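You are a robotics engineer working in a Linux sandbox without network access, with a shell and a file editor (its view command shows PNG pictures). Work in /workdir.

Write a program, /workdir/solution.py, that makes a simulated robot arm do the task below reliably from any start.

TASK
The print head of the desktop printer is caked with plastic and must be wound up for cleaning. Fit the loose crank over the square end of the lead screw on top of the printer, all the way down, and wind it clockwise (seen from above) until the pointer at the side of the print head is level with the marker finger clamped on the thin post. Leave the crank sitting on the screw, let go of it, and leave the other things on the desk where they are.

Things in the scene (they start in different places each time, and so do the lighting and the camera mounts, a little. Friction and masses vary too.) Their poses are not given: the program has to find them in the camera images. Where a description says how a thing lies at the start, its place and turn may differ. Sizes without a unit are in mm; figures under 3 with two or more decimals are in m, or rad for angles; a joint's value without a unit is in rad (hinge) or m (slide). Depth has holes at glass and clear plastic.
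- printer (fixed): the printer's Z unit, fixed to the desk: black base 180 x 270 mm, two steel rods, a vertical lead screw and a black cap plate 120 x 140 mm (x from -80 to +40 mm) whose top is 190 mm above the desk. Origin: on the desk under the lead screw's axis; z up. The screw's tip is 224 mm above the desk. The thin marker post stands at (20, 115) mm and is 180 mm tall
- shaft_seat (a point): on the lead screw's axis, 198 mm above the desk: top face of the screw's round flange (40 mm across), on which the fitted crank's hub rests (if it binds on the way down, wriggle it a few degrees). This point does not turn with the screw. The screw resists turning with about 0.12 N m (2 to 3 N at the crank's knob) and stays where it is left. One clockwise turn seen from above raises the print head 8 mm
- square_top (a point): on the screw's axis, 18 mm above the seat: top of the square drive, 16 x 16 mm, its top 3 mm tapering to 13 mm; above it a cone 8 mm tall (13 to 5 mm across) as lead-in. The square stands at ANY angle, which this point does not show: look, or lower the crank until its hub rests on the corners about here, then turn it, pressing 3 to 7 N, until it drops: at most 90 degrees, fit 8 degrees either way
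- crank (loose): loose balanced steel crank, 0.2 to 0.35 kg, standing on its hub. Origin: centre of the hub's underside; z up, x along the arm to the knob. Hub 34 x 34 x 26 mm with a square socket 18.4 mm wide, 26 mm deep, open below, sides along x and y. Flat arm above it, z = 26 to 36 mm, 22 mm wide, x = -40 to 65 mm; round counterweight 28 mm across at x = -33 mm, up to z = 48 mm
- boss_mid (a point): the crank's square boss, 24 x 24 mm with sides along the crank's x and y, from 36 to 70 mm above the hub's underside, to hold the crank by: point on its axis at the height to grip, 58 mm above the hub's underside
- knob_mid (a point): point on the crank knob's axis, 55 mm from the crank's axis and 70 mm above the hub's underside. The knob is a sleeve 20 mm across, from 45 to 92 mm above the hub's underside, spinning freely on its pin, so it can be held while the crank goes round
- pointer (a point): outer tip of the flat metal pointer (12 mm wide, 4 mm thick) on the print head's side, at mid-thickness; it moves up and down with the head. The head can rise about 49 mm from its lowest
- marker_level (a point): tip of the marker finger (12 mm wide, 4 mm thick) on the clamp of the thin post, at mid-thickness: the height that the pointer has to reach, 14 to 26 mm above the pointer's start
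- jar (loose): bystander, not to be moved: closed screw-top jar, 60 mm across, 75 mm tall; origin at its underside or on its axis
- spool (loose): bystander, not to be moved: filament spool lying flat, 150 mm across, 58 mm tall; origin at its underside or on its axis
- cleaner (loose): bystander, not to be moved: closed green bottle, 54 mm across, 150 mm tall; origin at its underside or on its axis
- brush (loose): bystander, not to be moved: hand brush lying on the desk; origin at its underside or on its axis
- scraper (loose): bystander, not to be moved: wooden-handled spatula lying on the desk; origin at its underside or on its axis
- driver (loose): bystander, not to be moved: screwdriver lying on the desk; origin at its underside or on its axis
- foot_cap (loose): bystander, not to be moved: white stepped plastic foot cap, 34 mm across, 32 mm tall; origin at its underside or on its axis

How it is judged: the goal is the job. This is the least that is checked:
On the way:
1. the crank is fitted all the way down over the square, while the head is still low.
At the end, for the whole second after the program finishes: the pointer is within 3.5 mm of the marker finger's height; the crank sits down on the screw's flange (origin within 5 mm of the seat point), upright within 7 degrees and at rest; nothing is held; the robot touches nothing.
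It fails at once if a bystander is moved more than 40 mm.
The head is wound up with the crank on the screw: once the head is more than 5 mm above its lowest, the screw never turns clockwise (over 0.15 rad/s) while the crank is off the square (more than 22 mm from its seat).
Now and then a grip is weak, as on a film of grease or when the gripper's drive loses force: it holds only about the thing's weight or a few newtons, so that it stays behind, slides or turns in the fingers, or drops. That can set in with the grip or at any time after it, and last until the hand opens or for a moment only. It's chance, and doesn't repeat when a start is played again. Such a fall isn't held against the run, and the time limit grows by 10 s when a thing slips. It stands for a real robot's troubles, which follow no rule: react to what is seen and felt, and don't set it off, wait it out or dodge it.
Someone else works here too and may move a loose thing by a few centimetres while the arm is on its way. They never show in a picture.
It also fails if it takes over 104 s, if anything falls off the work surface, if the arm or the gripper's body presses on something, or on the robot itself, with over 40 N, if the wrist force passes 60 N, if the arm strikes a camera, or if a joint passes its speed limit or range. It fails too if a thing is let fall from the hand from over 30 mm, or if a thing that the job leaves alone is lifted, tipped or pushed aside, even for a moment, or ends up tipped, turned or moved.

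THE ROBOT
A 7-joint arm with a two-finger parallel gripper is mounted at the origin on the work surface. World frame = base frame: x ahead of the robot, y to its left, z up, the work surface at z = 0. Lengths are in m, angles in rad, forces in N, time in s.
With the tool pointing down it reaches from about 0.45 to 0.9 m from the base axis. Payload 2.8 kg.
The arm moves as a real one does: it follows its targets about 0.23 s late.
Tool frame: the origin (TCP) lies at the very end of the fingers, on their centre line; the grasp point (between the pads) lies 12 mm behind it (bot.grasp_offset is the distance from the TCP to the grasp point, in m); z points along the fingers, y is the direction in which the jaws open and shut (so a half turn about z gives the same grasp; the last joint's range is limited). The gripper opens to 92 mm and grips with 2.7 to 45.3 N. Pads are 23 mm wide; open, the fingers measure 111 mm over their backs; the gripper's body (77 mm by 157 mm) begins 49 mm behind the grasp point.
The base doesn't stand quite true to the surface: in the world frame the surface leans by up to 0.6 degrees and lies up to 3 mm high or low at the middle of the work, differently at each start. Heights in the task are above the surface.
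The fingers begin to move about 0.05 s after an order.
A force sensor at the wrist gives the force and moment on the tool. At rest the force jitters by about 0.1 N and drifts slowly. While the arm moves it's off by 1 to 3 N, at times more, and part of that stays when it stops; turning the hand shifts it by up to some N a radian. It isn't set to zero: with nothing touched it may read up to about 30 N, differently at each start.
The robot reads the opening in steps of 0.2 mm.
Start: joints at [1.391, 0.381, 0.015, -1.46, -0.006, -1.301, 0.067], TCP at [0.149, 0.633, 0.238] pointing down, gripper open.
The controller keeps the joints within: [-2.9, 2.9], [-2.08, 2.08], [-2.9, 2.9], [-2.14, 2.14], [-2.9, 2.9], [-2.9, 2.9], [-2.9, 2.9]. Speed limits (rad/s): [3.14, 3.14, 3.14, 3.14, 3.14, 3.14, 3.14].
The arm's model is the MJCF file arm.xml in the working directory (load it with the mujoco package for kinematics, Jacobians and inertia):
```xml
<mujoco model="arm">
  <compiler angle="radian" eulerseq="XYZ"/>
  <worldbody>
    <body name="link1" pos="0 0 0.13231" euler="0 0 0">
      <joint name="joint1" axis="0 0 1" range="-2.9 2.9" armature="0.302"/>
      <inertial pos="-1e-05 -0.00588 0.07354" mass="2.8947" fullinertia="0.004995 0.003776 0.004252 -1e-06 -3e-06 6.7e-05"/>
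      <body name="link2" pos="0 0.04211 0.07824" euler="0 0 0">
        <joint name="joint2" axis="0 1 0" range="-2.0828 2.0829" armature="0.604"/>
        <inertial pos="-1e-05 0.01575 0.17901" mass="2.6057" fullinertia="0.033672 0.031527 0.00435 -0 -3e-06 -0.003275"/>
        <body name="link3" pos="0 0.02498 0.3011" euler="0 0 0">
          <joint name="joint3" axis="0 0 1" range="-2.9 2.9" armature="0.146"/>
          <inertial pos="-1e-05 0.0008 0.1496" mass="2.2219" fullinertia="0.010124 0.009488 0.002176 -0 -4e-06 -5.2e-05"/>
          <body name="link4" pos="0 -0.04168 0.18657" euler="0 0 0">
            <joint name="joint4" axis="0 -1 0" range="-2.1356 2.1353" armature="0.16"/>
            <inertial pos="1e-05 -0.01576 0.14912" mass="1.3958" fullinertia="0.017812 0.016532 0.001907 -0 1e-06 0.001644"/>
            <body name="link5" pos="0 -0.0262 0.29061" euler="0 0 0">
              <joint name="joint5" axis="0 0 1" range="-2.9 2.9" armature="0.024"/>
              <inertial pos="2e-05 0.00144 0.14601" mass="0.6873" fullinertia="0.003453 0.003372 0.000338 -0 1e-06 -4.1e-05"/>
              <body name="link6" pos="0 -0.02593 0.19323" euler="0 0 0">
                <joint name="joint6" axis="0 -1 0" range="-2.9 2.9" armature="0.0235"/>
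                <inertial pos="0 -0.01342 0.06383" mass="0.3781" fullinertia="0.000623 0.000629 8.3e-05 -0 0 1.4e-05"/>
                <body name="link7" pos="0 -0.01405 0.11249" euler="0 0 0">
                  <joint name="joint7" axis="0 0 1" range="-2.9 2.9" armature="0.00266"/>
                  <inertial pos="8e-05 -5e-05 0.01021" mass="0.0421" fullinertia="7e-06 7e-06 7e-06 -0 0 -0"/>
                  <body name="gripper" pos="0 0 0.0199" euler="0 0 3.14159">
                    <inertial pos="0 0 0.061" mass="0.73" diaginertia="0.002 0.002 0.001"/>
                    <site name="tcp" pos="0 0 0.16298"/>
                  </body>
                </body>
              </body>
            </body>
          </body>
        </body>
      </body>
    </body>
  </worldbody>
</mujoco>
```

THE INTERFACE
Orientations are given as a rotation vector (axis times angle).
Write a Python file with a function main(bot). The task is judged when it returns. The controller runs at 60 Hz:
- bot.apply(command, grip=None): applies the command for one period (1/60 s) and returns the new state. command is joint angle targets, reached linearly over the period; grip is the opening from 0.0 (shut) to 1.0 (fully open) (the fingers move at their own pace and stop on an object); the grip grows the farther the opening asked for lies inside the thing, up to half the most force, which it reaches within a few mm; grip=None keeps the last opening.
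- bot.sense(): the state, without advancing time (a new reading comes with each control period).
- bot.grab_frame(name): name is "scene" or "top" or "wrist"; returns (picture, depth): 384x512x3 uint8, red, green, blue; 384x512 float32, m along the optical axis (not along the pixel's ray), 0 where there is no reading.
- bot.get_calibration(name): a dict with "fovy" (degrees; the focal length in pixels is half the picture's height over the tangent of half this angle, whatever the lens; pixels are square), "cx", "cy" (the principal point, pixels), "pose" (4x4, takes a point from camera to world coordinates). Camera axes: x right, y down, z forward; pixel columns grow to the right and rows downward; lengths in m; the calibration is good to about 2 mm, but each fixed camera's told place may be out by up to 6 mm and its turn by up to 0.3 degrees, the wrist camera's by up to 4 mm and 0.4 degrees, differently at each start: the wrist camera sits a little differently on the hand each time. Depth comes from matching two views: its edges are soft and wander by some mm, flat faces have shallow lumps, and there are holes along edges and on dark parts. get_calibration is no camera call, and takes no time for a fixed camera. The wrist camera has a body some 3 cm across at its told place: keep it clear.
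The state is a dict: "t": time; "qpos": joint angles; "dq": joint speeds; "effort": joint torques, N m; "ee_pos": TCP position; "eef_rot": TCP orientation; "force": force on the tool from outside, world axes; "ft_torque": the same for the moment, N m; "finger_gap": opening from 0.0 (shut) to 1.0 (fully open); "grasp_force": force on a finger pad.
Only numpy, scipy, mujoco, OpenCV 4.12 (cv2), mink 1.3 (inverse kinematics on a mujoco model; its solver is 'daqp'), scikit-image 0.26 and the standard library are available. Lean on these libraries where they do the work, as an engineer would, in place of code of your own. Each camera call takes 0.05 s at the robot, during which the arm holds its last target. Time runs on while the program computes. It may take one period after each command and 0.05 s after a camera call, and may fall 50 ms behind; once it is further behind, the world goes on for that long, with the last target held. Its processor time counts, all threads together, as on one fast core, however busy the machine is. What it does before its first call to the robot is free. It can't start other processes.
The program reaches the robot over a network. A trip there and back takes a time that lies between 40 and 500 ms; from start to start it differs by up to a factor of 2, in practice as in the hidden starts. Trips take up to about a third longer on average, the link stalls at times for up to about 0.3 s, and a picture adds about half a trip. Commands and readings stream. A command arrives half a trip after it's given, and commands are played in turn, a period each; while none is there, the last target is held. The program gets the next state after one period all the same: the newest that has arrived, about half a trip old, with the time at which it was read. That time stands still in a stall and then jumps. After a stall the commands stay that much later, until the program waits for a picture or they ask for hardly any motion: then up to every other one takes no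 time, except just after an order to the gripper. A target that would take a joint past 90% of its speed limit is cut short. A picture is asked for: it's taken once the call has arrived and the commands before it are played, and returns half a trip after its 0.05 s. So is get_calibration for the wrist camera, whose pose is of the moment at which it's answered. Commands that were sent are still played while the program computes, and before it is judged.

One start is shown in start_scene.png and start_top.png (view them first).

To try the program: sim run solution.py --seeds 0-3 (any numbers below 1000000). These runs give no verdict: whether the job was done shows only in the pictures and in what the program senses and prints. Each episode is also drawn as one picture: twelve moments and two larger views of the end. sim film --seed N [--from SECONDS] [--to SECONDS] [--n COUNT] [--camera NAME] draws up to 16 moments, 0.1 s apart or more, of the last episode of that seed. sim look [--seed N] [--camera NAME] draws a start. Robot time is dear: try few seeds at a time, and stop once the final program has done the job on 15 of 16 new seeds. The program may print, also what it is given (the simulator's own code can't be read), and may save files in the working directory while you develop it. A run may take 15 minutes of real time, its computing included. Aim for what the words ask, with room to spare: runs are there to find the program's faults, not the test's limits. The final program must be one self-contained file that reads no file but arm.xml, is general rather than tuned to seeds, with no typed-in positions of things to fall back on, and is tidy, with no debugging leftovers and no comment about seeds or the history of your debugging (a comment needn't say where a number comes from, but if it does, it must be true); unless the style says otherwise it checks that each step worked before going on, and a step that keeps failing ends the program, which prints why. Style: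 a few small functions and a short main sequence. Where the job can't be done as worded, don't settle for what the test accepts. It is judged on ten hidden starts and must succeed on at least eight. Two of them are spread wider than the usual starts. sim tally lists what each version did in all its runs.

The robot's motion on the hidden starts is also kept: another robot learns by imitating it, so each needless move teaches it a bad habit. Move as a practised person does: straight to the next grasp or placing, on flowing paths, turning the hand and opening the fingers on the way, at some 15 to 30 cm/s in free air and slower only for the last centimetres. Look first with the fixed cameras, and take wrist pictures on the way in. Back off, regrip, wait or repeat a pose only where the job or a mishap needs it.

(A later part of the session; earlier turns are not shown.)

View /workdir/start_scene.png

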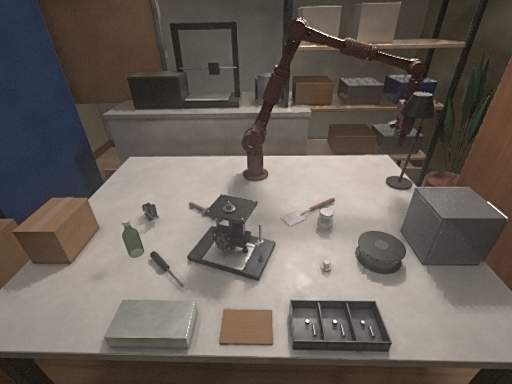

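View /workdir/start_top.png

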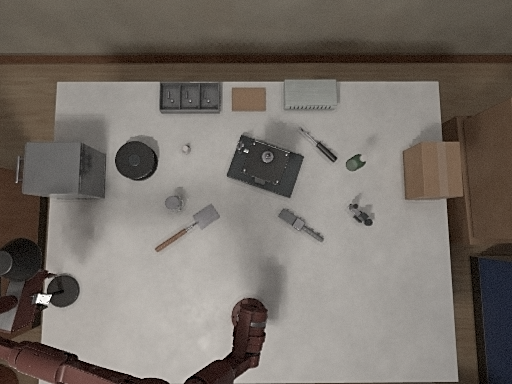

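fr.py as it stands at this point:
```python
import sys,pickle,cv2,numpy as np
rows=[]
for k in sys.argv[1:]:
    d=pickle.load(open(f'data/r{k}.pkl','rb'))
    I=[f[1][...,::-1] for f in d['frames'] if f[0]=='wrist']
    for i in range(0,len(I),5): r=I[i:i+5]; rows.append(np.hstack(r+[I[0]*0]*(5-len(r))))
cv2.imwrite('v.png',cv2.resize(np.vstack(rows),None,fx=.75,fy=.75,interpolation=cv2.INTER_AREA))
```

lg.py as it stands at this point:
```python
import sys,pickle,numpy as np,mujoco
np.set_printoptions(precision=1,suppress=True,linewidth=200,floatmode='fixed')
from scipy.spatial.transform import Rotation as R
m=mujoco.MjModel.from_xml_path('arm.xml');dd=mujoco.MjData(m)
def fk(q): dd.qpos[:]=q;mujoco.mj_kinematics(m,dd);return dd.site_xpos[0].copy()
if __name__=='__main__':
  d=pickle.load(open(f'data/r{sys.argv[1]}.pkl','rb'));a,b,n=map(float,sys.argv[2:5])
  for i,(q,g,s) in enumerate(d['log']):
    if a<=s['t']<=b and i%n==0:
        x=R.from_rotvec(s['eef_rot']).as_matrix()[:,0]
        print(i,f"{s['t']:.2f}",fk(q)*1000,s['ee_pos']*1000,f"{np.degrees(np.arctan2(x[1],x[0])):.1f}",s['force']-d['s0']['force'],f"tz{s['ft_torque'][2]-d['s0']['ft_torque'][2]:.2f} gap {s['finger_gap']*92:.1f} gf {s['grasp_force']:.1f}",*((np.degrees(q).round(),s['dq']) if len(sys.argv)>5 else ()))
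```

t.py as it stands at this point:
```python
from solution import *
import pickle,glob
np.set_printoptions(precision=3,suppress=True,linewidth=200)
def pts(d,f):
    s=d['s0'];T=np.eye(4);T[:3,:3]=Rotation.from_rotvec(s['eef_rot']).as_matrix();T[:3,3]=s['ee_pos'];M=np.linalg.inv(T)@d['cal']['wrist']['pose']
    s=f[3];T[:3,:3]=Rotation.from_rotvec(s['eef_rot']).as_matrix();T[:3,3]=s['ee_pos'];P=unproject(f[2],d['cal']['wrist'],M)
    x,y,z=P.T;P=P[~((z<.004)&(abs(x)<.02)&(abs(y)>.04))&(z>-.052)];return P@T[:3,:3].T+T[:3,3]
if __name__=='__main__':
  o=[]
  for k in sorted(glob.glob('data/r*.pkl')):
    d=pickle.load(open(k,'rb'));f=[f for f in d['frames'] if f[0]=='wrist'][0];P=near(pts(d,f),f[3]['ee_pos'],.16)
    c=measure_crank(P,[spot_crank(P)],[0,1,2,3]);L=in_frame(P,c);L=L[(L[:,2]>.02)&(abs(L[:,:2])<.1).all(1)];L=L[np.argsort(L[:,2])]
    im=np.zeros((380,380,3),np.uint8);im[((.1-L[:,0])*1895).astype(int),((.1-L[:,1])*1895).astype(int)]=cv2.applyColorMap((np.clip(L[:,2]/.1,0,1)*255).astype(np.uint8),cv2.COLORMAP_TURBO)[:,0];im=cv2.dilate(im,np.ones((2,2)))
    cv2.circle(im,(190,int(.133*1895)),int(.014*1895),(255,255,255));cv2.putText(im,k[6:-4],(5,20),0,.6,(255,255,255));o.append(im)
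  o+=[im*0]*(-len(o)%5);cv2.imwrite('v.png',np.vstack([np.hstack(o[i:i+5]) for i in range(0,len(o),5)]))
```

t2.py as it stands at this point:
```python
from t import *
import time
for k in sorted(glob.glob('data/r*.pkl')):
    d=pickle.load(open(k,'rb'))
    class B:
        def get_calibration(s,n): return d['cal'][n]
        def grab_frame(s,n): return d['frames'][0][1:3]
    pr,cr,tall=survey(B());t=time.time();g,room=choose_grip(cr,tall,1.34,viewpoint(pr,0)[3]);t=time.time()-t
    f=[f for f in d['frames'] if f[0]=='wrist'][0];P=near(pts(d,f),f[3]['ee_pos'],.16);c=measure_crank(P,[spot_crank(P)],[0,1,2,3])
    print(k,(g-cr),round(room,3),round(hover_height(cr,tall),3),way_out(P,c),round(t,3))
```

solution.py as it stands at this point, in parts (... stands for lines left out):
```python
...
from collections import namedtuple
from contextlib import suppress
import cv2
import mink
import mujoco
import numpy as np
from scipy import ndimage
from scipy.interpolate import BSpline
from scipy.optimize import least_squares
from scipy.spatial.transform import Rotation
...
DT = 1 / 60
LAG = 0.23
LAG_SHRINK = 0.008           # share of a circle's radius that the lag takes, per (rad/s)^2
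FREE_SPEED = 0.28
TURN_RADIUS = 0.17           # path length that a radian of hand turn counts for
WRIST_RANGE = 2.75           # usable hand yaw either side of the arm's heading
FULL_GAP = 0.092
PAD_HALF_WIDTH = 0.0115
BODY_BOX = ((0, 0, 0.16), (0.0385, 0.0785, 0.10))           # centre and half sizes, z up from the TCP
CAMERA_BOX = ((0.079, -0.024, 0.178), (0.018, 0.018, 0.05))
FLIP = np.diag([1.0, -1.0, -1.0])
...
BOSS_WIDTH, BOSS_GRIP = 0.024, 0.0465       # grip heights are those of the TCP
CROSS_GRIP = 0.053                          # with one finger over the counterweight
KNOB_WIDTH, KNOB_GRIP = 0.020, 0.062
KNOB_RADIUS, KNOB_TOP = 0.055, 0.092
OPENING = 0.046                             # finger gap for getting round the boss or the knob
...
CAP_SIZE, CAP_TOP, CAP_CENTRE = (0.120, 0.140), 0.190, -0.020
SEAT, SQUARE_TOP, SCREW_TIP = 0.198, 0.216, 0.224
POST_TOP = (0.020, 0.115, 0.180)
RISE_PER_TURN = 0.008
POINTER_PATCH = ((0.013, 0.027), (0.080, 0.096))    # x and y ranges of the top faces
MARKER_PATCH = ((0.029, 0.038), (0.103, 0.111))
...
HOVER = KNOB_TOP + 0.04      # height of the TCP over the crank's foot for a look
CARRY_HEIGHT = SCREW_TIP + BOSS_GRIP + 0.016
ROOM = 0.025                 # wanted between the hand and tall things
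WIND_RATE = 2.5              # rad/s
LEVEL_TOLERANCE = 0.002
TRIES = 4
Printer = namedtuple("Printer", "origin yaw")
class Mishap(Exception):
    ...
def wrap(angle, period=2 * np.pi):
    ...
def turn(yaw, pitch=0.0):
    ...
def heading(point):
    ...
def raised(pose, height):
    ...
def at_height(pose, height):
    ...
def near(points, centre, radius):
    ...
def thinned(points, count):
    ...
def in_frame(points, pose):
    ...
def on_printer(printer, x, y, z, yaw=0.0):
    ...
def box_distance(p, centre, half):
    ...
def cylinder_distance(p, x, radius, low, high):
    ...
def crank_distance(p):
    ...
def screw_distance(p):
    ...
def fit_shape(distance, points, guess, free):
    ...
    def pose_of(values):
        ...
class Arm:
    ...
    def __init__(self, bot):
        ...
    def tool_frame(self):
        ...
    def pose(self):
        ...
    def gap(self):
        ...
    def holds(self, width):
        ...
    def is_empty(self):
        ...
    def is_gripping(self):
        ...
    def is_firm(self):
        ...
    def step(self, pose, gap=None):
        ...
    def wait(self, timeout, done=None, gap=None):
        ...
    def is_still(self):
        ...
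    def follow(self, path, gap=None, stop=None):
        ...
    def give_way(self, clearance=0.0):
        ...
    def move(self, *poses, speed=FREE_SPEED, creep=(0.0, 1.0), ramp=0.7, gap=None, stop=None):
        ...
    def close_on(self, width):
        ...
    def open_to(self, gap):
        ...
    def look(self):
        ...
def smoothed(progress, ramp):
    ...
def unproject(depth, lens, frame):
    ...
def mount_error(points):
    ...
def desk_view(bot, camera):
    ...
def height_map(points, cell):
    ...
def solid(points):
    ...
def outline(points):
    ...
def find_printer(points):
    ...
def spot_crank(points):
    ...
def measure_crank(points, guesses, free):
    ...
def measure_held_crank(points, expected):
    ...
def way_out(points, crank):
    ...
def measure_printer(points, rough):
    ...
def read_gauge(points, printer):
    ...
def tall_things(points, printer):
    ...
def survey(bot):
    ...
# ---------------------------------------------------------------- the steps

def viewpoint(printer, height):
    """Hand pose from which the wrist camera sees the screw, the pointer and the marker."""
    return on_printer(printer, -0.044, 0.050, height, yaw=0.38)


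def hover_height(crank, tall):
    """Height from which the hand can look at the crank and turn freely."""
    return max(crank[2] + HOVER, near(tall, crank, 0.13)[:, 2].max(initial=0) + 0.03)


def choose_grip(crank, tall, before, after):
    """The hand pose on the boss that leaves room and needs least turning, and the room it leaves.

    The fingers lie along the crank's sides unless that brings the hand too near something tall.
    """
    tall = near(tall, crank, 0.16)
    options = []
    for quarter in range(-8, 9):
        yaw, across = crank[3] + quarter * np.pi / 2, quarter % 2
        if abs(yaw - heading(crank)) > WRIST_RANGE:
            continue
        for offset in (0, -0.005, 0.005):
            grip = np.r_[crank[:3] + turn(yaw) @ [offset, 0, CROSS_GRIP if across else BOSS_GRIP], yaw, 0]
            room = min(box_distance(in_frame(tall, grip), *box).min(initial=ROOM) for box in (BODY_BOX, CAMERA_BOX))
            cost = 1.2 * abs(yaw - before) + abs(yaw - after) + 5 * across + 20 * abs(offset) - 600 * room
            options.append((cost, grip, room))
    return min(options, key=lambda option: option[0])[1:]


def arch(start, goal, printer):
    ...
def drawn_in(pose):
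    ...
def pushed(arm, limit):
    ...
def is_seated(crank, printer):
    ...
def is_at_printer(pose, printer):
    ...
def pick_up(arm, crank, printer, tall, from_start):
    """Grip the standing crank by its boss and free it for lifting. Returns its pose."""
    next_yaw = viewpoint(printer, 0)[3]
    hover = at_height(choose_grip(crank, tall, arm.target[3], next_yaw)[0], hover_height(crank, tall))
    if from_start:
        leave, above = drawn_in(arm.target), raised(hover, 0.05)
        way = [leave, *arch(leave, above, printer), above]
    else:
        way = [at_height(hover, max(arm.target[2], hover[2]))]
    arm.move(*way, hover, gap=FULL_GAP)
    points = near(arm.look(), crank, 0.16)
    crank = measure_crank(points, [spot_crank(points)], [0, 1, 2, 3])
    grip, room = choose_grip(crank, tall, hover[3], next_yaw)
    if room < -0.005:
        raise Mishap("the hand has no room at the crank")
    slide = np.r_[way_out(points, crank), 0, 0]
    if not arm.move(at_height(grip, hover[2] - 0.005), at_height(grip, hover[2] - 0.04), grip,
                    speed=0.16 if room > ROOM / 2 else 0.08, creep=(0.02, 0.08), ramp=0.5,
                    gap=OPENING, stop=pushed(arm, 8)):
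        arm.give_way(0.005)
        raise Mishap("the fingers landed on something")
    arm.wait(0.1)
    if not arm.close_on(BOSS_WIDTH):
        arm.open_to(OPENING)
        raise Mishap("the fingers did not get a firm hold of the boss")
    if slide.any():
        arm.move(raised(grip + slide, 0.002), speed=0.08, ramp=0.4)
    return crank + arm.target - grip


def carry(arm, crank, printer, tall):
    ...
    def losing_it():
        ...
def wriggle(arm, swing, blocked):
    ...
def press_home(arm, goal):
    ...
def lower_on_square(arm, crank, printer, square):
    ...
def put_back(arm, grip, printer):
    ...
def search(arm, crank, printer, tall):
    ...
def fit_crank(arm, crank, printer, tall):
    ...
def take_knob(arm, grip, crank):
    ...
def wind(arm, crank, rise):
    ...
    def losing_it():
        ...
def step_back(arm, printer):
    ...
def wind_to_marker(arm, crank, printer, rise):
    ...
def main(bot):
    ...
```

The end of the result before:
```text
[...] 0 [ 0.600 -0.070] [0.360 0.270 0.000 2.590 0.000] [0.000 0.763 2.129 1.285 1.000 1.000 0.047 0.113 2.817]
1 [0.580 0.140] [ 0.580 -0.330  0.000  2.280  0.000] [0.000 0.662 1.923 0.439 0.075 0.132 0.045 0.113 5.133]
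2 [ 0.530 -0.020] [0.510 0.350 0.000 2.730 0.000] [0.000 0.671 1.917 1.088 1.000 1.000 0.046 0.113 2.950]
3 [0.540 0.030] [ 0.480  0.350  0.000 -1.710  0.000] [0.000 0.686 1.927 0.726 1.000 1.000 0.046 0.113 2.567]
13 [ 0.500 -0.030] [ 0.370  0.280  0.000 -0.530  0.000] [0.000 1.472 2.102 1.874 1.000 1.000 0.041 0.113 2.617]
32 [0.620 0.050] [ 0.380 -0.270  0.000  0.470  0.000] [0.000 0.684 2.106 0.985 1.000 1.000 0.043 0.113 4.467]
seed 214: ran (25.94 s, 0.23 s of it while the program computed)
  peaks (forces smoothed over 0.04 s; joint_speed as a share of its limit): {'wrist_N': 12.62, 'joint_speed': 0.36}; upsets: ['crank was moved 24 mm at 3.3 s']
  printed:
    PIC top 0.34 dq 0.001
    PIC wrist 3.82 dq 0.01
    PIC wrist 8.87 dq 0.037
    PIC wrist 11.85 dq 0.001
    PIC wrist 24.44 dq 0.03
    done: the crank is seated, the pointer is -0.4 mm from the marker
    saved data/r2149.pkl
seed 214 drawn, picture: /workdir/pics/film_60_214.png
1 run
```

```bash
cd /workdir; cat ed.py > e1.py; cat >> e1.py <<'E'
s=s.replace("hover_height","free_height")
rep('"""Height from which the hand can look at the crank and turn freely."""','"""Height over the crank at which the open hand can move and turn freely."""')
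rep("return max(crank[2] + HOVER, near(","return max(max(crank[2], 0) + HOVER, near(")
between("    hover = at_height(choose_grip","    points = near(arm.look(), crank, 0.16)",'''    hover = at_height(choose_grip(crank, tall, arm.target[3], next_yaw)[0], max(crank[2], 0) + HOVER)
    free = free_height(crank, tall)
    top = free + 0.05 if from_start else max(free, arm.target[2])
    way = [at_height(hover, height) for height in sorted({top, free, hover[2]}, reverse=True)]
    if from_start:
        leave = drawn_in(arm.target)
        way = [leave, *arch(leave, way[0], printer), *way]
    arm.move(*way, gap=FULL_GAP)
''')
open('solution.py','w').write(s)
E
python e1.py; cat solution.py rec.py > dev.py; sim run dev.py --seeds 214;  cat solution.py rec.py fa.py > deva.py; sim run deva.py --seeds 6 | grep -v PIC; python fr.py 2149; python lg.py 2149 3 7 12; sim tally | tail -3
```

View /workdir/v.png

```text
seed 214: ran (25.59 s, 0.31 s of it while the program computed)
  peaks (forces smoothed over 0.04 s; joint_speed as a share of its limit): {'wrist_N': 16.22, 'joint_speed': 0.36}; upsets: ['crank was moved 24 mm at 3.4 s']
  printed:
    PIC top 0.34 dq 0.001
    PIC wrist 4.24 dq 0.011
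    PIC wrist 8.75 dq 0.028
    PIC wrist 11.68 dq 0.002
    PIC wrist 24.12 dq 0.028
    done: the crank is seated, the pointer is -0.5 mm from the marker
    saved data/r2149.pkl
seed 214 drawn, picture: /workdir/pics/film_61_214.png
1 run
seed 6: ran (34.42 s, 0.25 s of it while the program computed)
  peaks (forces smoothed over 0.04 s; joint_speed as a share of its limit): {'wrist_N': 6.12, 'joint_speed': 0.32}
  printed:
    mishap: the crank slipped in the fingers
    done: the crank is seated, the pointer is +0.0 mm from the marker
    saved data/r352.pkl
seed 6 drawn, picture: /workdir/pics/film_62_6.png
1 run
156 3.00 [572.3 277.7 246.7] [464.3 314.3 263.3] 106.1 [-1.0  0.8  1.9] tz-0.06 gap 91.9 gf 0.0
168 3.21 [572.3 277.7 191.0] [518.8 297.4 262.3] 110.4 [-0.4 -0.0  0.4] tz-0.07 gap 91.9 gf 0.0
180 3.41 [572.3 277.7 147.5] [559.6 279.5 241.6] 112.8 [ 0.5 -2.0 -0.2] tz-0.06 gap 91.9 gf 0.0
192 3.61 [572.3 277.7 132.7] [569.7 281.7 196.9] 114.1 [ 0.2 -0.1  0.2] tz-0.05 gap 91.9 gf 0.0
204 3.82 [572.3 277.7 132.0] [571.3 280.8 156.2] 114.3 [ 0.4 -0.5 -0.4] tz-0.07 gap 91.9 gf 0.0
216 4.26 [572.3 277.7 132.0] [572.3 278.1 133.2] 114.1 [ 0.1 -0.1  0.3] tz-0.05 gap 91.9 gf 0.0
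228 4.58 [577.2 272.5 129.8] [572.4 277.7 132.2] 114.0 [ 0.6 -0.3  0.1] tz-0.05 gap 86.4 gf 0.0
240 4.78 [587.3 261.8 108.7] [572.8 276.8 131.4] 113.8 [-0.1 -0.2  0.4] tz-0.05 gap 48.4 gf 0.0
252 4.95 [587.3 261.8  79.1] [577.2 270.3 126.3] 112.7 [0.0 0.2 0.4] tz-0.06 gap 46.0 gf 0.0
264 5.17 [587.3 261.8  61.5] [589.0 262.2 106.4] 111.1 [ 3.0 -0.5  1.5] tz0.04 gap 46.0 gf 0.0
276 5.38 [587.3 261.8  56.6] [589.4 262.4  81.7] 111.1 [4.2 1.4 1.7] tz0.19 gap 46.0 gf 0.0
288 5.58 [587.3 261.8  56.6] [589.0 263.2  65.2] 111.3 [5.3 1.8 0.7] tz0.25 gap 46.0 gf 0.0
300 5.72 [587.3 261.8  56.6] [589.0 263.4  60.1] 111.3 [5.3 2.6 2.1] tz0.25 gap 46.0 gf 0.0
312 5.96 [587.3 261.8  56.7] [589.1 263.5  58.5] 111.2 [4.5 2.2 3.7] tz0.22 gap 24.0 gf 22.6
324 6.17 [587.3 261.8  64.4] [589.1 263.4  58.5] 111.2 [4.4 2.2 4.4] tz0.23 gap 24.0 gf 22.6
336 6.37 [587.3 261.8  96.1] [589.1 263.4  58.5] 111.3 [5.0 2.4 4.0] tz0.24 gap 24.0 gf 22.6
348 6.55 [587.3 261.8 148.5] [588.6 263.2  59.0] 111.6 [13.5  5.0 -7.3] tz0.75 gap 24.0 gf 22.6
360 6.78 [587.3 261.8 205.1] [588.7 262.0  83.2] 111.5 [12.9  3.6 -6.0] tz0.69 gap 24.0 gf 22.6
372 6.97 [586.7 259.7 261.3] [582.2 258.7 124.1] 110.4 [-1.7 -3.3 -3.3] tz-0.05 gap 24.0 gf 22.6
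version 18, dev.py: 1 runs, on seeds 214; peak wrist force 16 N, highest fall 0 mm, largest shift of a thing to be left alone 0 mm
version 19, deva.py: 1 runs, on seeds 6; peak wrist force 6 N, highest fall 0 mm, largest shift of a thing to be left alone 0 mm
The program as it stands hasn't run.
```

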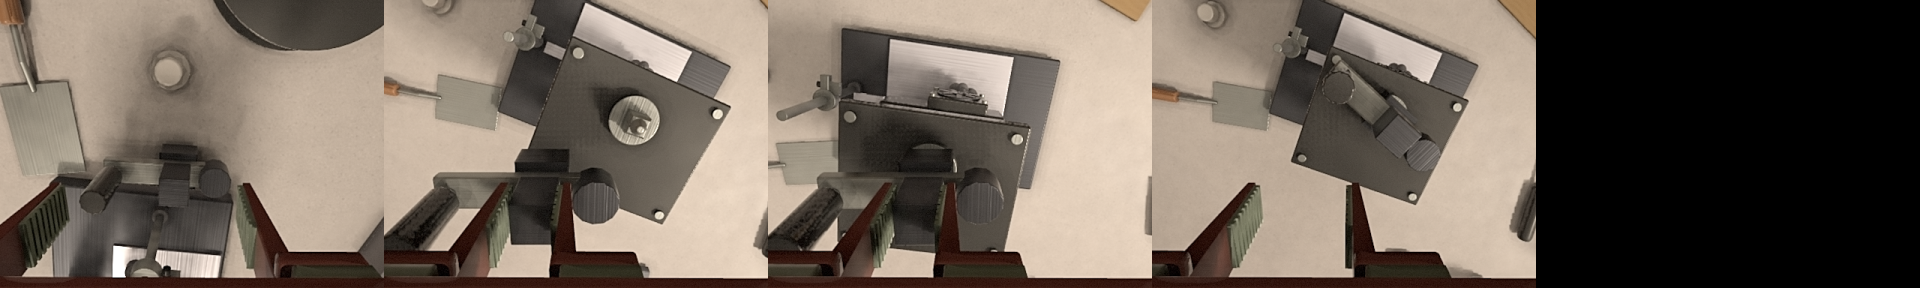

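```bash
cd /workdir; sed -i 's/for offset in (0, -0.005, 0.005):/for offset in (0, -0.005, 0.005, -0.01, 0.01):/' solution.py; cat solution.py rec.py > dev.py; sim run dev.py --seeds 214 | grep -v PIC; python lg.py 2149 4.6 7.2 12
```

```text
seed 214: ran (28.91 s, 0.23 s of it while the program computed)
  peaks (forces smoothed over 0.04 s; joint_speed as a share of its limit): {'wrist_N': 11.68, 'joint_speed': 0.36}; upsets: ['crank was moved 24 mm at 3.3 s']
  printed:
    mishap: no upright crank is to be seen
    done: the crank is seated, the pointer is -0.7 mm from the marker
    saved data/r2149.pkl
seed 214 drawn, picture: /workdir/pics/film_63_214.png
1 run
240 4.66 [572.3 277.7 157.3] [572.3 277.8 132.1] 114.0 [ 0.5 -0.3  0.2] tz-0.05 gap 66.2 gf 0.0
252 4.83 [572.3 277.7 194.2] [571.2 277.3 132.1] 114.0 [ 0.6 -0.2  0.5] tz-0.05 gap 46.6 gf 0.0
264 5.04 [572.3 277.7 217.9] [571.2 277.2 147.7] 114.0 [ 0.5  0.2 -0.8] tz-0.05 gap 46.0 gf 0.0
276 5.26 [572.3 277.7 222.3] [572.6 277.8 183.4] 114.0 [ 0.4 -0.1  0.6] tz-0.06 gap 46.0 gf 0.0
288 5.46 [572.3 277.7 222.3] [572.7 277.8 209.6] 114.0 [ 1.1  0.1 -0.2] tz-0.05 gap 46.0 gf 0.0
300 5.65 [572.3 277.7 222.3] [572.3 277.7 219.2] 114.0 [ 0.5 -0.4  0.2] tz-0.04 gap 61.9 gf 0.0
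312 6.17 [573.3 276.5 222.5] [572.2 277.7 222.2] 114.0 [-0.0  0.0 -0.3] tz-0.06 gap 91.9 gf 0.0
324 6.40 [580.8 267.7 207.6] [572.3 277.7 222.3] 114.0 [-0.0 -0.1 -0.4] tz-0.06 gap 91.9 gf 0.0
336 6.56 [584.2 263.6 164.1] [572.7 277.2 222.5] 113.8 [-0.3  0.1 -0.4] tz-0.05 gap 91.9 gf 0.0
348 6.80 [584.5 263.2 140.9] [579.7 271.2 215.0] 110.9 [ 0.5 -1.1  0.9] tz-0.04 gap 91.9 gf 0.0
360 7.00 [584.5 263.2 138.7] [584.7 265.6 179.2] 108.7 [ 0.9  0.2 -0.2] tz-0.05 gap 91.9 gf 0.0
372 7.19 [584.5 263.2 138.7] [585.8 262.3 151.7] 107.9 [ 0.5  0.4 -0.5] tz-0.06 gap 91.9 gf 0.0
```

```bash
cd /workdir; cat > t2.py <<'E'
from t import *
d=pickle.load(open('data/r2149.pkl','rb'));o=[]
for f in [f for f in d['frames'] if f[0]=='wrist'][:3]:
    P=near(pts(d,f),np.array([.575,.275]),.16)
    row=[]
    for Q in (P,P[P[:,2]<.11]):
        try: print(spot_crank(Q))
        except Mishap as e: print(e)
        h,_,_=height_map(Q,.004);h=ndimage.median_filter(ndimage.grey_closing(h,2),3)
        row.append(cv2.resize(cv2.applyColorMap((np.clip(h/.13,0,1)*255).astype(np.uint8),cv2.COLORMAP_TURBO),(400,400),interpolation=0))
    o.append(np.vstack(row))
cv2.imwrite('v.png',np.hstack(o))
E
python t2.py; python lg.py 2149 8 11 12
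```

View /workdir/v.png

```text
no upright crank is to be seen
[ 0.595  0.252  0.005 -2.827  0.   ]
[ 0.587  0.252  0.007 -2.827  0.   ]
[ 0.595  0.252  0.006 -2.827  0.   ]
[ 0.595  0.256  0.005 -2.827  0.   ]
[ 0.595  0.256  0.005 -2.827  0.   ]
408 8.13 [585.1 267.3  83.0] [585.0 264.4 136.1] 108.9 [-0.2 -0.1  0.5] tz-0.06 gap 46.6 gf 0.0
420 8.34 [585.1 267.3  63.0] [585.4 266.5 116.8] 110.6 [ 0.3 -0.0  1.0] tz-0.05 gap 46.0 gf 0.0
432 8.52 [585.1 267.3  56.3] [585.2 267.2  92.5] 111.1 [0.8 0.4 0.3] tz-0.05 gap 46.0 gf 0.0
444 8.73 [585.1 267.3  56.1] [585.1 267.3  68.9] 111.1 [0.3 0.4 0.3] tz-0.06 gap 46.0 gf 0.0
456 8.87 [585.1 267.3  56.1] [585.1 267.4  61.2] 111.2 [0.4 0.1 0.3] tz-0.05 gap 46.0 gf 0.0
468 9.14 [585.1 267.3  56.2] [585.3 267.5  57.4] 111.1 [-0.4  0.1  2.9] tz-0.04 gap 24.0 gf 22.6
480 9.33 [585.1 267.3  62.5] [585.3 267.5  57.4] 111.1 [-0.5  0.2  4.9] tz-0.04 gap 24.0 gf 22.7
492 9.53 [585.1 267.3  91.9] [585.3 267.4  57.4] 111.1 [-0.6  0.2  5.6] tz-0.05 gap 24.0 gf 22.7
504 9.72 [585.1 267.3 143.1] [584.0 267.2  57.8] 111.1 [ 0.8  3.4 -3.4] tz0.01 gap 24.0 gf 22.6
516 9.93 [585.1 267.3 199.6] [582.5 266.8  80.8] 111.0 [-0.7  1.2 -3.5] tz-0.07 gap 24.0 gf 22.6
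528 10.14 [584.8 266.0 255.8] [584.3 267.2 130.9] 111.1 [ 0.9 -0.1 -2.2] tz-0.06 gap 24.0 gf 22.6
540 10.34 [578.7 242.6 286.3] [584.9 267.4 185.1] 111.0 [ 1.3 -0.7 -2.5] tz-0.05 gap 24.0 gf 22.6
552 10.53 [570.4 210.9 286.4] [584.5 266.3 235.8] 110.3 [ 0.3  0.7 -3.0] tz-0.04 gap 24.0 gf 22.6
564 10.74 [562.1 179.2 286.5] [579.8 247.2 275.5] 100.9 [ 0.2 -0.4 -2.9] tz-0.04 gap 24.0 gf 22.6
576 10.94 [554.2 149.0 286.5] [573.1 218.3 285.1] 86.9 [ 2.2  1.2 -2.6] tz-0.04 gap 24.0 gf 22.6
```

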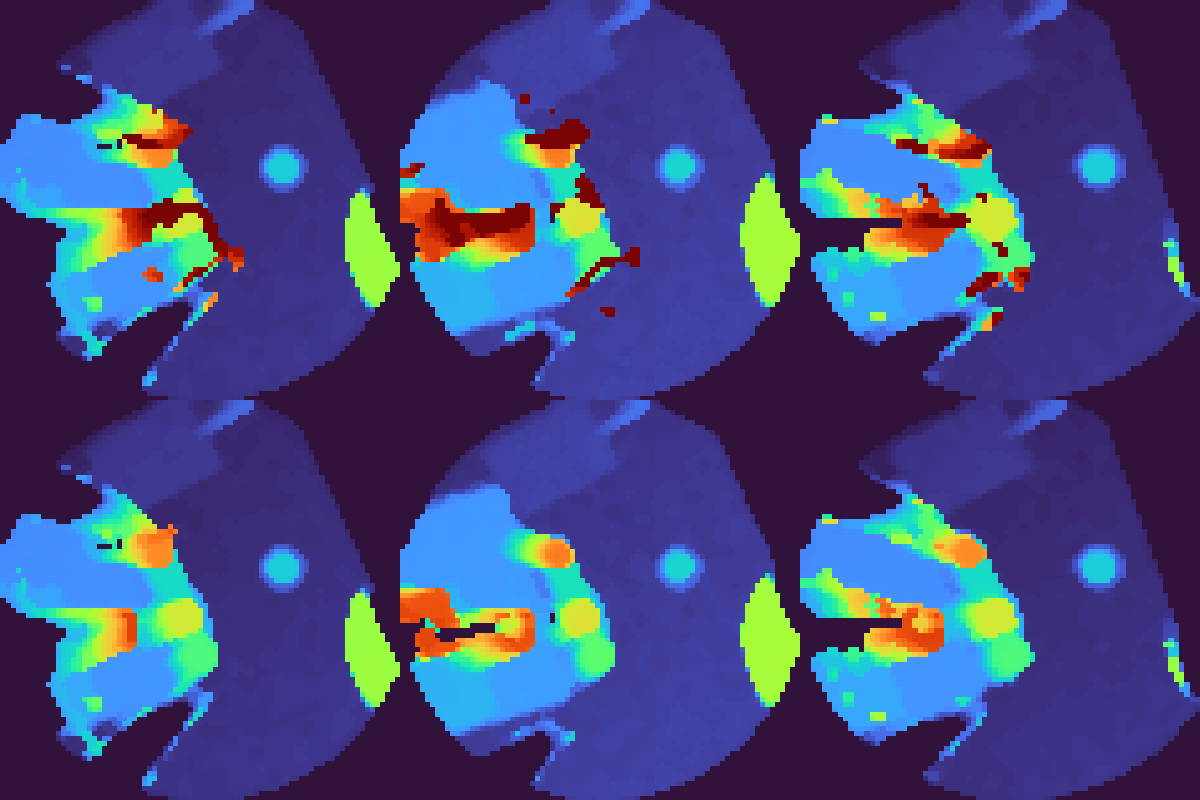

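```bash
cd /workdir; cat ed.py > e1.py; cat >> e1.py <<'E'
rep("[spot_crank(points)], [0, 1, 2, 3])","[spot_crank(points[points[:, 2] < hover[2] - 0.02])], [0, 1, 2, 3])")
open('solution.py','w').write(s)
E
python e1.py; awk 'length>120' solution.py; sim run solution.py --seeds 300-307 | grep -v -e drawn -e printed; sim tally | tail -1
```

```text
seed 300: ran (26.34 s, 0.2 s of it while the program computed)
  peaks (forces smoothed over 0.04 s; joint_speed as a share of its limit): {'wrist_N': 7.77, 'joint_speed': 0.22}; upsets: ['crank was moved 15 mm at 4.7 s']
    done: the crank is seated, the pointer is -0.5 mm from the marker
seed 301: ran (22.81 s, 0.13 s of it while the program computed)
  peaks (forces smoothed over 0.04 s; joint_speed as a share of its limit): {'wrist_N': 8.64, 'joint_speed': 0.34}; upsets: ['crank was moved 23 mm at 2.5 s']
    done: the crank is seated, the pointer is -0.3 mm from the marker
seed 302: ran (27.2 s, 0.13 s of it while the program computed)
  peaks (forces smoothed over 0.04 s; joint_speed as a share of its limit): {'wrist_N': 7.27, 'joint_speed': 0.36}; upsets: ['crank was moved 35 mm at 5.1 s']
    done: the crank is seated, the pointer is -0.3 mm from the marker
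seed 303: ran (25.05 s, 0.12 s of it while the program computed)
  peaks (forces smoothed over 0.04 s; joint_speed as a share of its limit): {'wrist_N': 10.07, 'joint_speed': 0.3}
    done: the crank is seated, the pointer is +0.0 mm from the marker
seed 304: ran (21.59 s, 0.12 s of it while the program computed)
  peaks (forces smoothed over 0.04 s; joint_speed as a share of its limit): {'wrist_N': 6.74, 'joint_speed': 0.22}
    done: the crank is seated, the pointer is -0.2 mm from the marker
seed 305: ran (26.94 s, 0.14 s of it while the program computed)
  peaks (forces smoothed over 0.04 s; joint_speed as a share of its limit): {'wrist_N': 6.36, 'joint_speed': 0.27}; upsets: ['crank was moved 32 mm at 4.7 s']
    done: the crank is seated, the pointer is -0.4 mm from the marker
seed 306: ran (29.98 s, 0.12 s of it while the program computed)
  peaks (forces smoothed over 0.04 s; joint_speed as a share of its limit): {'wrist_N': 7.14, 'joint_speed': 0.3}; upsets: ['crank was moved 31 mm at 5.1 s']
    done: the crank is seated, the pointer is +0.2 mm from the marker
seed 307: ran (22.47 s, 0.2 s of it while the program computed)
  peaks (forces smoothed over 0.04 s; joint_speed as a share of its limit): {'wrist_N': 8.61, 'joint_speed': 0.39}
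    done: the crank is seated, the pointer is -0.5 mm from the marker
8 run
version 21, solution.py as it stands: 8 runs, on seeds 300-307; peak wrist force 10 N, highest fall 0 mm, largest shift of a thing to be left alone 0 mm
```

```bash
cd /workdir; sim run solution.py --seeds 308-315 | grep -v -e printed; sim tally | tail -1; grep -n -e print -e '#' solution.py | grep -v printer; sed -n '/^def viewpoint/,/^def wriggle/p' solution.py
```

```text
seed 308: ran (26.86 s, 0.13 s of it while the program computed)
  peaks (forces smoothed over 0.04 s; joint_speed as a share of its limit): {'wrist_N': 8.65, 'joint_speed': 0.3}; upsets: ['crank was moved 21 mm at 5.0 s']
    done: the crank is seated, the pointer is -0.5 mm from the marker
seed 309: ran (25.05 s, 0.12 s of it while the program computed)
  peaks (forces smoothed over 0.04 s; joint_speed as a share of its limit): {'wrist_N': 8.78, 'joint_speed': 0.31}
    done: the crank is seated, the pointer is +0.8 mm from the marker
seed 310: ran (26.17 s, 0.12 s of it while the program computed)
  peaks (forces smoothed over 0.04 s; joint_speed as a share of its limit): {'wrist_N': 6.39, 'joint_speed': 0.23}
    done: the crank is seated, the pointer is +0.2 mm from the marker
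seed 311: ran (27.7 s, 0.15 s of it while the program computed)
  peaks (forces smoothed over 0.04 s; joint_speed as a share of its limit): {'wrist_N': 6.95, 'joint_speed': 0.34}
    mishap: the crank slipped in the fingers
    done: the crank is seated, the pointer is -0.3 mm from the marker
seed 312: ran (24.48 s, 0.18 s of it while the program computed)
  peaks (forces smoothed over 0.04 s; joint_speed as a share of its limit): {'wrist_N': 8.54, 'joint_speed': 0.31}; upsets: ['crank was moved 31 mm at 5.3 s']
    done: the crank is seated, the pointer is -0.0 mm from the marker
seed 313: ran (21.7 s, 0.12 s of it while the program computed)
  peaks (forces smoothed over 0.04 s; joint_speed as a share of its limit): {'wrist_N': 8.12, 'joint_speed': 0.27}; upsets: ['crank was moved 16 mm at 2.2 s']
    done: the crank is seated, the pointer is -0.5 mm from the marker
seed 314: ran (23.42 s, 0.13 s of it while the program computed)
  peaks (forces smoothed over 0.04 s; joint_speed as a share of its limit): {'wrist_N': 8.6, 'joint_speed': 0.36}; upsets: ['crank was moved 18 mm at 2.8 s']
    done: the crank is seated, the pointer is -0.4 mm from the marker
seed 315: ran (23.75 s, 0.06 s of it while the program computed)
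  peaks (forces smoothed over 0.04 s; joint_speed as a share of its limit): {'wrist_N': 6.95, 'joint_speed': 0.41}
    done: the crank is seated, the pointer is -0.4 mm from the marker
seed 308 drawn, picture: /workdir/pics/film_79_308.png
seed 309 drawn, picture: /workdir/pics/film_79_309.png
seed 310 drawn, picture: /workdir/pics/film_79_310.png
seed 311 drawn, picture: /workdir/pics/film_79_311.png
seed 312 drawn, picture: /workdir/pics/film_79_312.png
seed 313 drawn, picture: /workdir/pics/film_79_313.png
seed 314 drawn, picture: /workdir/pics/film_79_314.png
seed 315 drawn, picture: /workdir/pics/film_79_315.png
8 run
version 21, solution.py as it stands: 16 runs, on seeds 300-315; peak wrist force 10 N, highest fall 0 mm, largest shift of a thing to be left alone 0 mm
18:# Arm and gripper
21:LAG_SHRINK = 0.008           # share of a circle's radius that the lag takes, per (rad/s)^2
23:TURN_RADIUS = 0.17           # path length that a radian of hand turn counts for
24:WRIST_RANGE = 2.75           # usable hand yaw either side of the arm's heading
27:BODY_BOX = ((0, 0, 0.16), (0.0385, 0.0785, 0.10))           # centre and half sizes, z up from the TCP
31:# Crank, in its own frame
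32:BOSS_WIDTH, BOSS_GRIP = 0.024, 0.0465       # grip heights are those of the TCP
33:CROSS_GRIP = 0.053                          # with one finger over the counterweight
36:OPENING = 0.046                             # finger gap for getting round the boss or the knob
38:# Printer, in its own frame
43:POINTER_PATCH = ((0.013, 0.027), (0.080, 0.096))    # x and y ranges of the top faces
46:# The job
47:HOVER = KNOB_TOP + 0.04      # height of the TCP over the crank's foot for a look
49:ROOM = 0.025                 # wanted between the hand and tall things
50:WIND_RATE = 2.5              # rad/s
61:# ---------------------------------------------------------------- geometry
142:# ---------------------------------------------------------------- the arm
253:        for _ in range(TRIES):    # a picture only matches the pose read with it if the arm is at rest
277:# ---------------------------------------------------------------- seeing
363:                        & (heights > ndimage.rank_filter(heights, -2, footprint=ring) + 0.03))
365:        # Heights along the crank from its knob: knob, arm, boss (twice), counterweight.
470:# ---------------------------------------------------------------- the steps
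619:        if crank[2] < seat[2] + SCREW_TIP - SEAT - 0.004:    # the screw holds it
666:            print("mishap:", mishap)
667:        arm.wait(0.5, lambda: not arm.is_gripping())    # fingers that have lost the crank are still closing
726:                print("mishap:", mishap)
739:        print(f"done: the crank is seated, the pointer is {-1000 * rest:+.1f} mm from the marker")
741:        print("stopped:", mishap)
def viewpoint(printer, height):
    """Hand pose from which the wrist camera sees the screw, the pointer and the marker."""
    return on_printer(printer, -0.044, 0.050, height, yaw=0.38)


def free_height(crank, tall):
    """Height over the crank at which the open hand can move and turn freely."""
    return max(max(crank[2], 0) + HOVER, near(tall, crank, 0.13)[:, 2].max(initial=0) + 0.03)


def choose_grip(crank, tall, before, after):
    """The hand pose on the boss that leaves room and needs least turning, and the room it leaves.

    The fingers lie along the crank's sides unless that brings the hand too near something tall.
    """
    tall = near(tall, crank, 0.16)
    options = []
    for quarter in range(-8, 9):
        yaw, across = crank[3] + quarter * np.pi / 2, quarter % 2
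        if abs(yaw - heading(crank)) > WRIST_RANGE:
            continue
        for offset in (0, -0.005, 0.005, -0.01, 0.01):
            grip = np.r_[crank[:3] + turn(yaw) @ [offset, 0, CROSS_GRIP if across else BOSS_GRIP], yaw, 0]
            room = min(box_distance(in_frame(tall, grip), *box).min(initial=ROOM) for box in (BODY_BOX, CAMERA_BOX))
            cost = 1.2 * abs(yaw - before) + abs(yaw - after) + 5 * across + 20 * abs(offset) - 600 * room
            options.append((cost, grip, room))
    return min(options, key=lambda option: option[0])[1:]


def arch(start, goal, printer):
    """Poses that lead round the base and over the printer, if it lies on the way."""
    first, last, middle = heading(start), heading(goal), heading(printer.origin)
    if (middle - first) * (last - middle) <= 0:
        return []
    vias = []
    for share in np.clip((middle - first) / (last - first) + np.array([-0.4, 0.4]) / abs(last - first), 0, 1):
        via = start + share * (goal - start)
        reach = np.interp(share, [0, 1], [np.hypot(*start[:2]), np.hypot(*goal[:2])])
        via[:2] = reach * turn(first + share * (last - first))[:2, 0]
        via[2] = max(via[2], SCREW_TIP + 0.045)
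        vias.append(via)
    return vias


def drawn_in(pose):
    """The hand pulled toward the base, clear of what stands beside it at the start."""
    return np.r_[pose[:2] * 0.44 / np.hypot(*pose[:2]), pose[2:]]


def pushed(arm, limit):
    """A test of whether the hand meets more than `limit` from below, from now on."""
    rest = arm.state["force"][2]
    return lambda: arm.state["force"][2] - rest > limit


def is_seated(crank, printer):
    offset = crank[:3] - on_printer(printer, 0, 0, SEAT)[:3]
    return np.hypot(*offset[:2]) < 0.008 and offset[2] < 0.003


def is_at_printer(pose, printer):
    return np.hypot(*(pose[:2] - printer.origin[:2])) < 0.12


def pick_up(arm, crank, printer, tall, from_start):
    """Grip the standing crank by its boss and free it for lifting. Returns its pose."""
    next_yaw = viewpoint(printer, 0)[3]
    hover = at_height(choose_grip(crank, tall, arm.target[3], next_yaw)[0], max(crank[2], 0) + HOVER)
    free = free_height(crank, tall)
    top = free + 0.05 if from_start else max(free, arm.target[2])
    way = [at_height(hover, height) for height in sorted({top, free, hover[2]}, reverse=True)]
    if from_start:
        leave = drawn_in(arm.target)
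        way = [leave, *arch(leave, way[0], printer), *way]
    arm.move(*way, gap=FULL_GAP)
    points = near(arm.look(), crank, 0.16)
    crank = measure_crank(points, [spot_crank(points[points[:, 2] < hover[2] - 0.02])], [0, 1, 2, 3])
    grip, room = choose_grip(crank, tall, hover[3], next_yaw)
    if room < -0.005:
        raise Mishap("the hand has no room at the crank")
    slide = np.r_[way_out(points, crank), 0, 0]
    if not arm.move(at_height(grip, hover[2] - 0.005), at_height(grip, hover[2] - 0.04), grip,
                    speed=0.16 if room > ROOM / 2 else 0.08, creep=(0.02, 0.08), ramp=0.5,
                    gap=OPENING, stop=pushed(arm, 8)):
        arm.give_way(0.005)
        raise Mishap("the fingers landed on something")
    arm.wait(0.1)
    if not arm.close_on(BOSS_WIDTH):
        arm.open_to(OPENING)
        raise Mishap("the fingers did not get a firm hold of the boss")
    if slide.any():
        arm.move(raised(grip + slide, 0.002), speed=0.08, ramp=0.4)
    return crank + arm.target - grip


def carry(arm, crank, printer, tall):
    """Bring the crank beside the screw. Returns where it should then be."""
    start, goal = arm.target, viewpoint(printer, CARRY_HEIGHT)
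    free = at_height(start, free_height(crank, tall))
    over = at_height(start + 0.35 * (goal - start), max(goal[2], free[2] + 0.06))

    def losing_it():
        """A weak grip is given up only while the way back is the shorter one."""
        early = np.linalg.norm((arm.target - start)[:3]) < np.linalg.norm((arm.target - goal)[:3])
        return arm.is_empty() or (early and not arm.is_firm())

    if not arm.move(raised(free, -0.04), raised(free, 0.06), over, goal, ramp=0.8, stop=losing_it):
        raise Mishap("the crank slipped in the fingers")
    swing = goal[3] - start[3]
    return np.r_[goal[:3] + turn(swing) @ (crank - start)[:3], crank[3] + swing, 0]


def wriggle(arm, swing, blocked):
```

View /workdir/pics/film_79_311.png

```bash
cd /workdir; rm -rf data __pycache__ base.py cap.py dev*.py e1.py ed.py ex1.py f?.py fake.py lg.py o.txt rec.py sol_v16.txt t.py t2.py viz.py v*.png; ls; sim tally | tail -1
```

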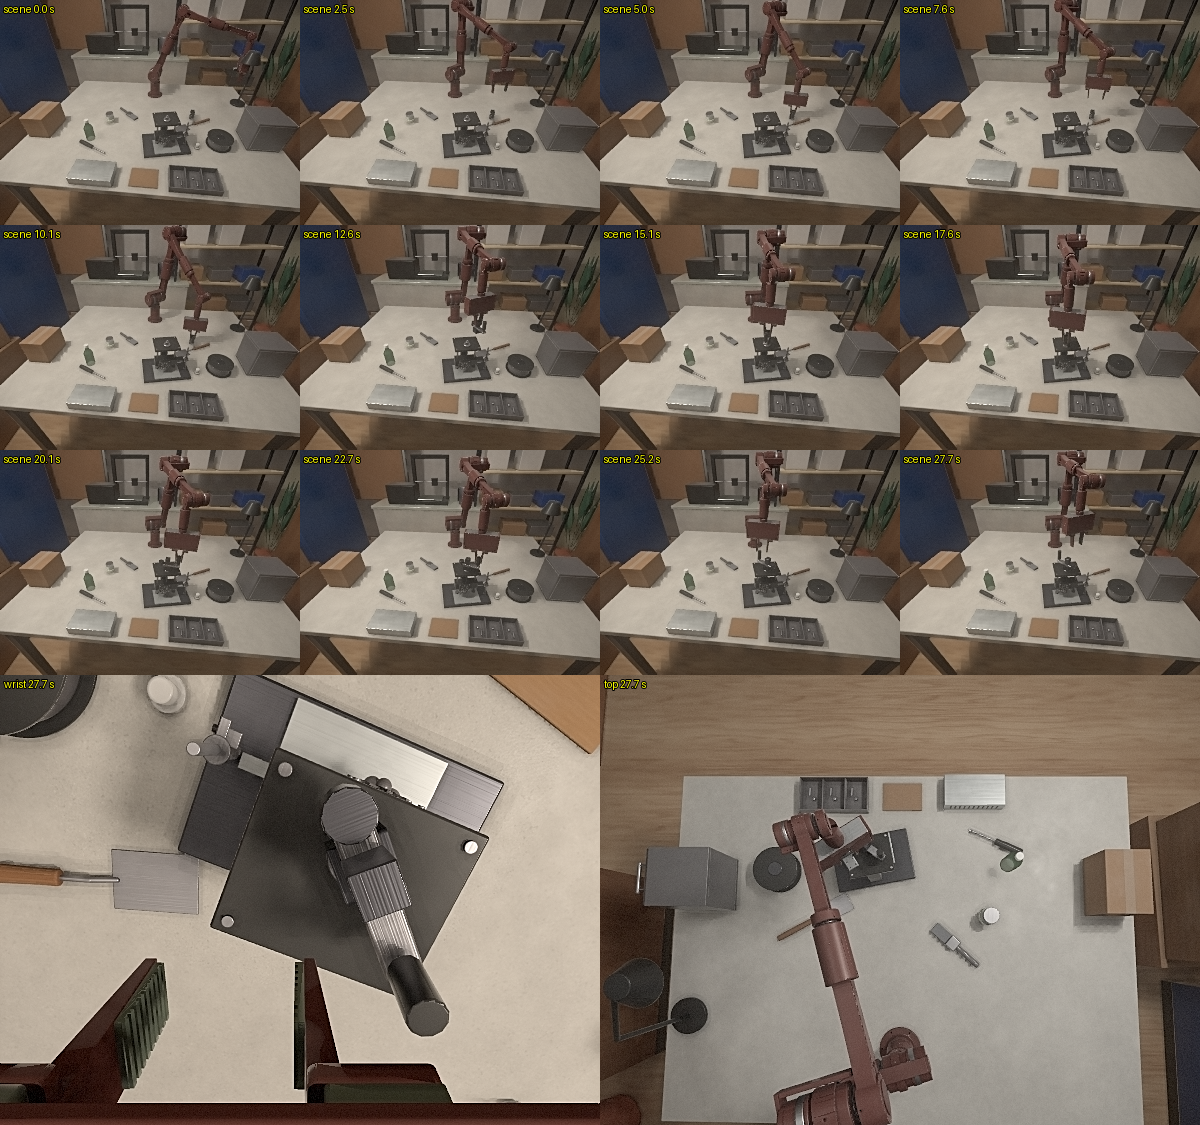

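```text
arm.xml
pics
solution.py
start_scene.png
start_top.png
version 21, solution.py as it stands: 16 runs, on seeds 300-315; peak wrist force 10 N, highest fall 0 mm, largest shift of a thing to be left alone 0 mm
```

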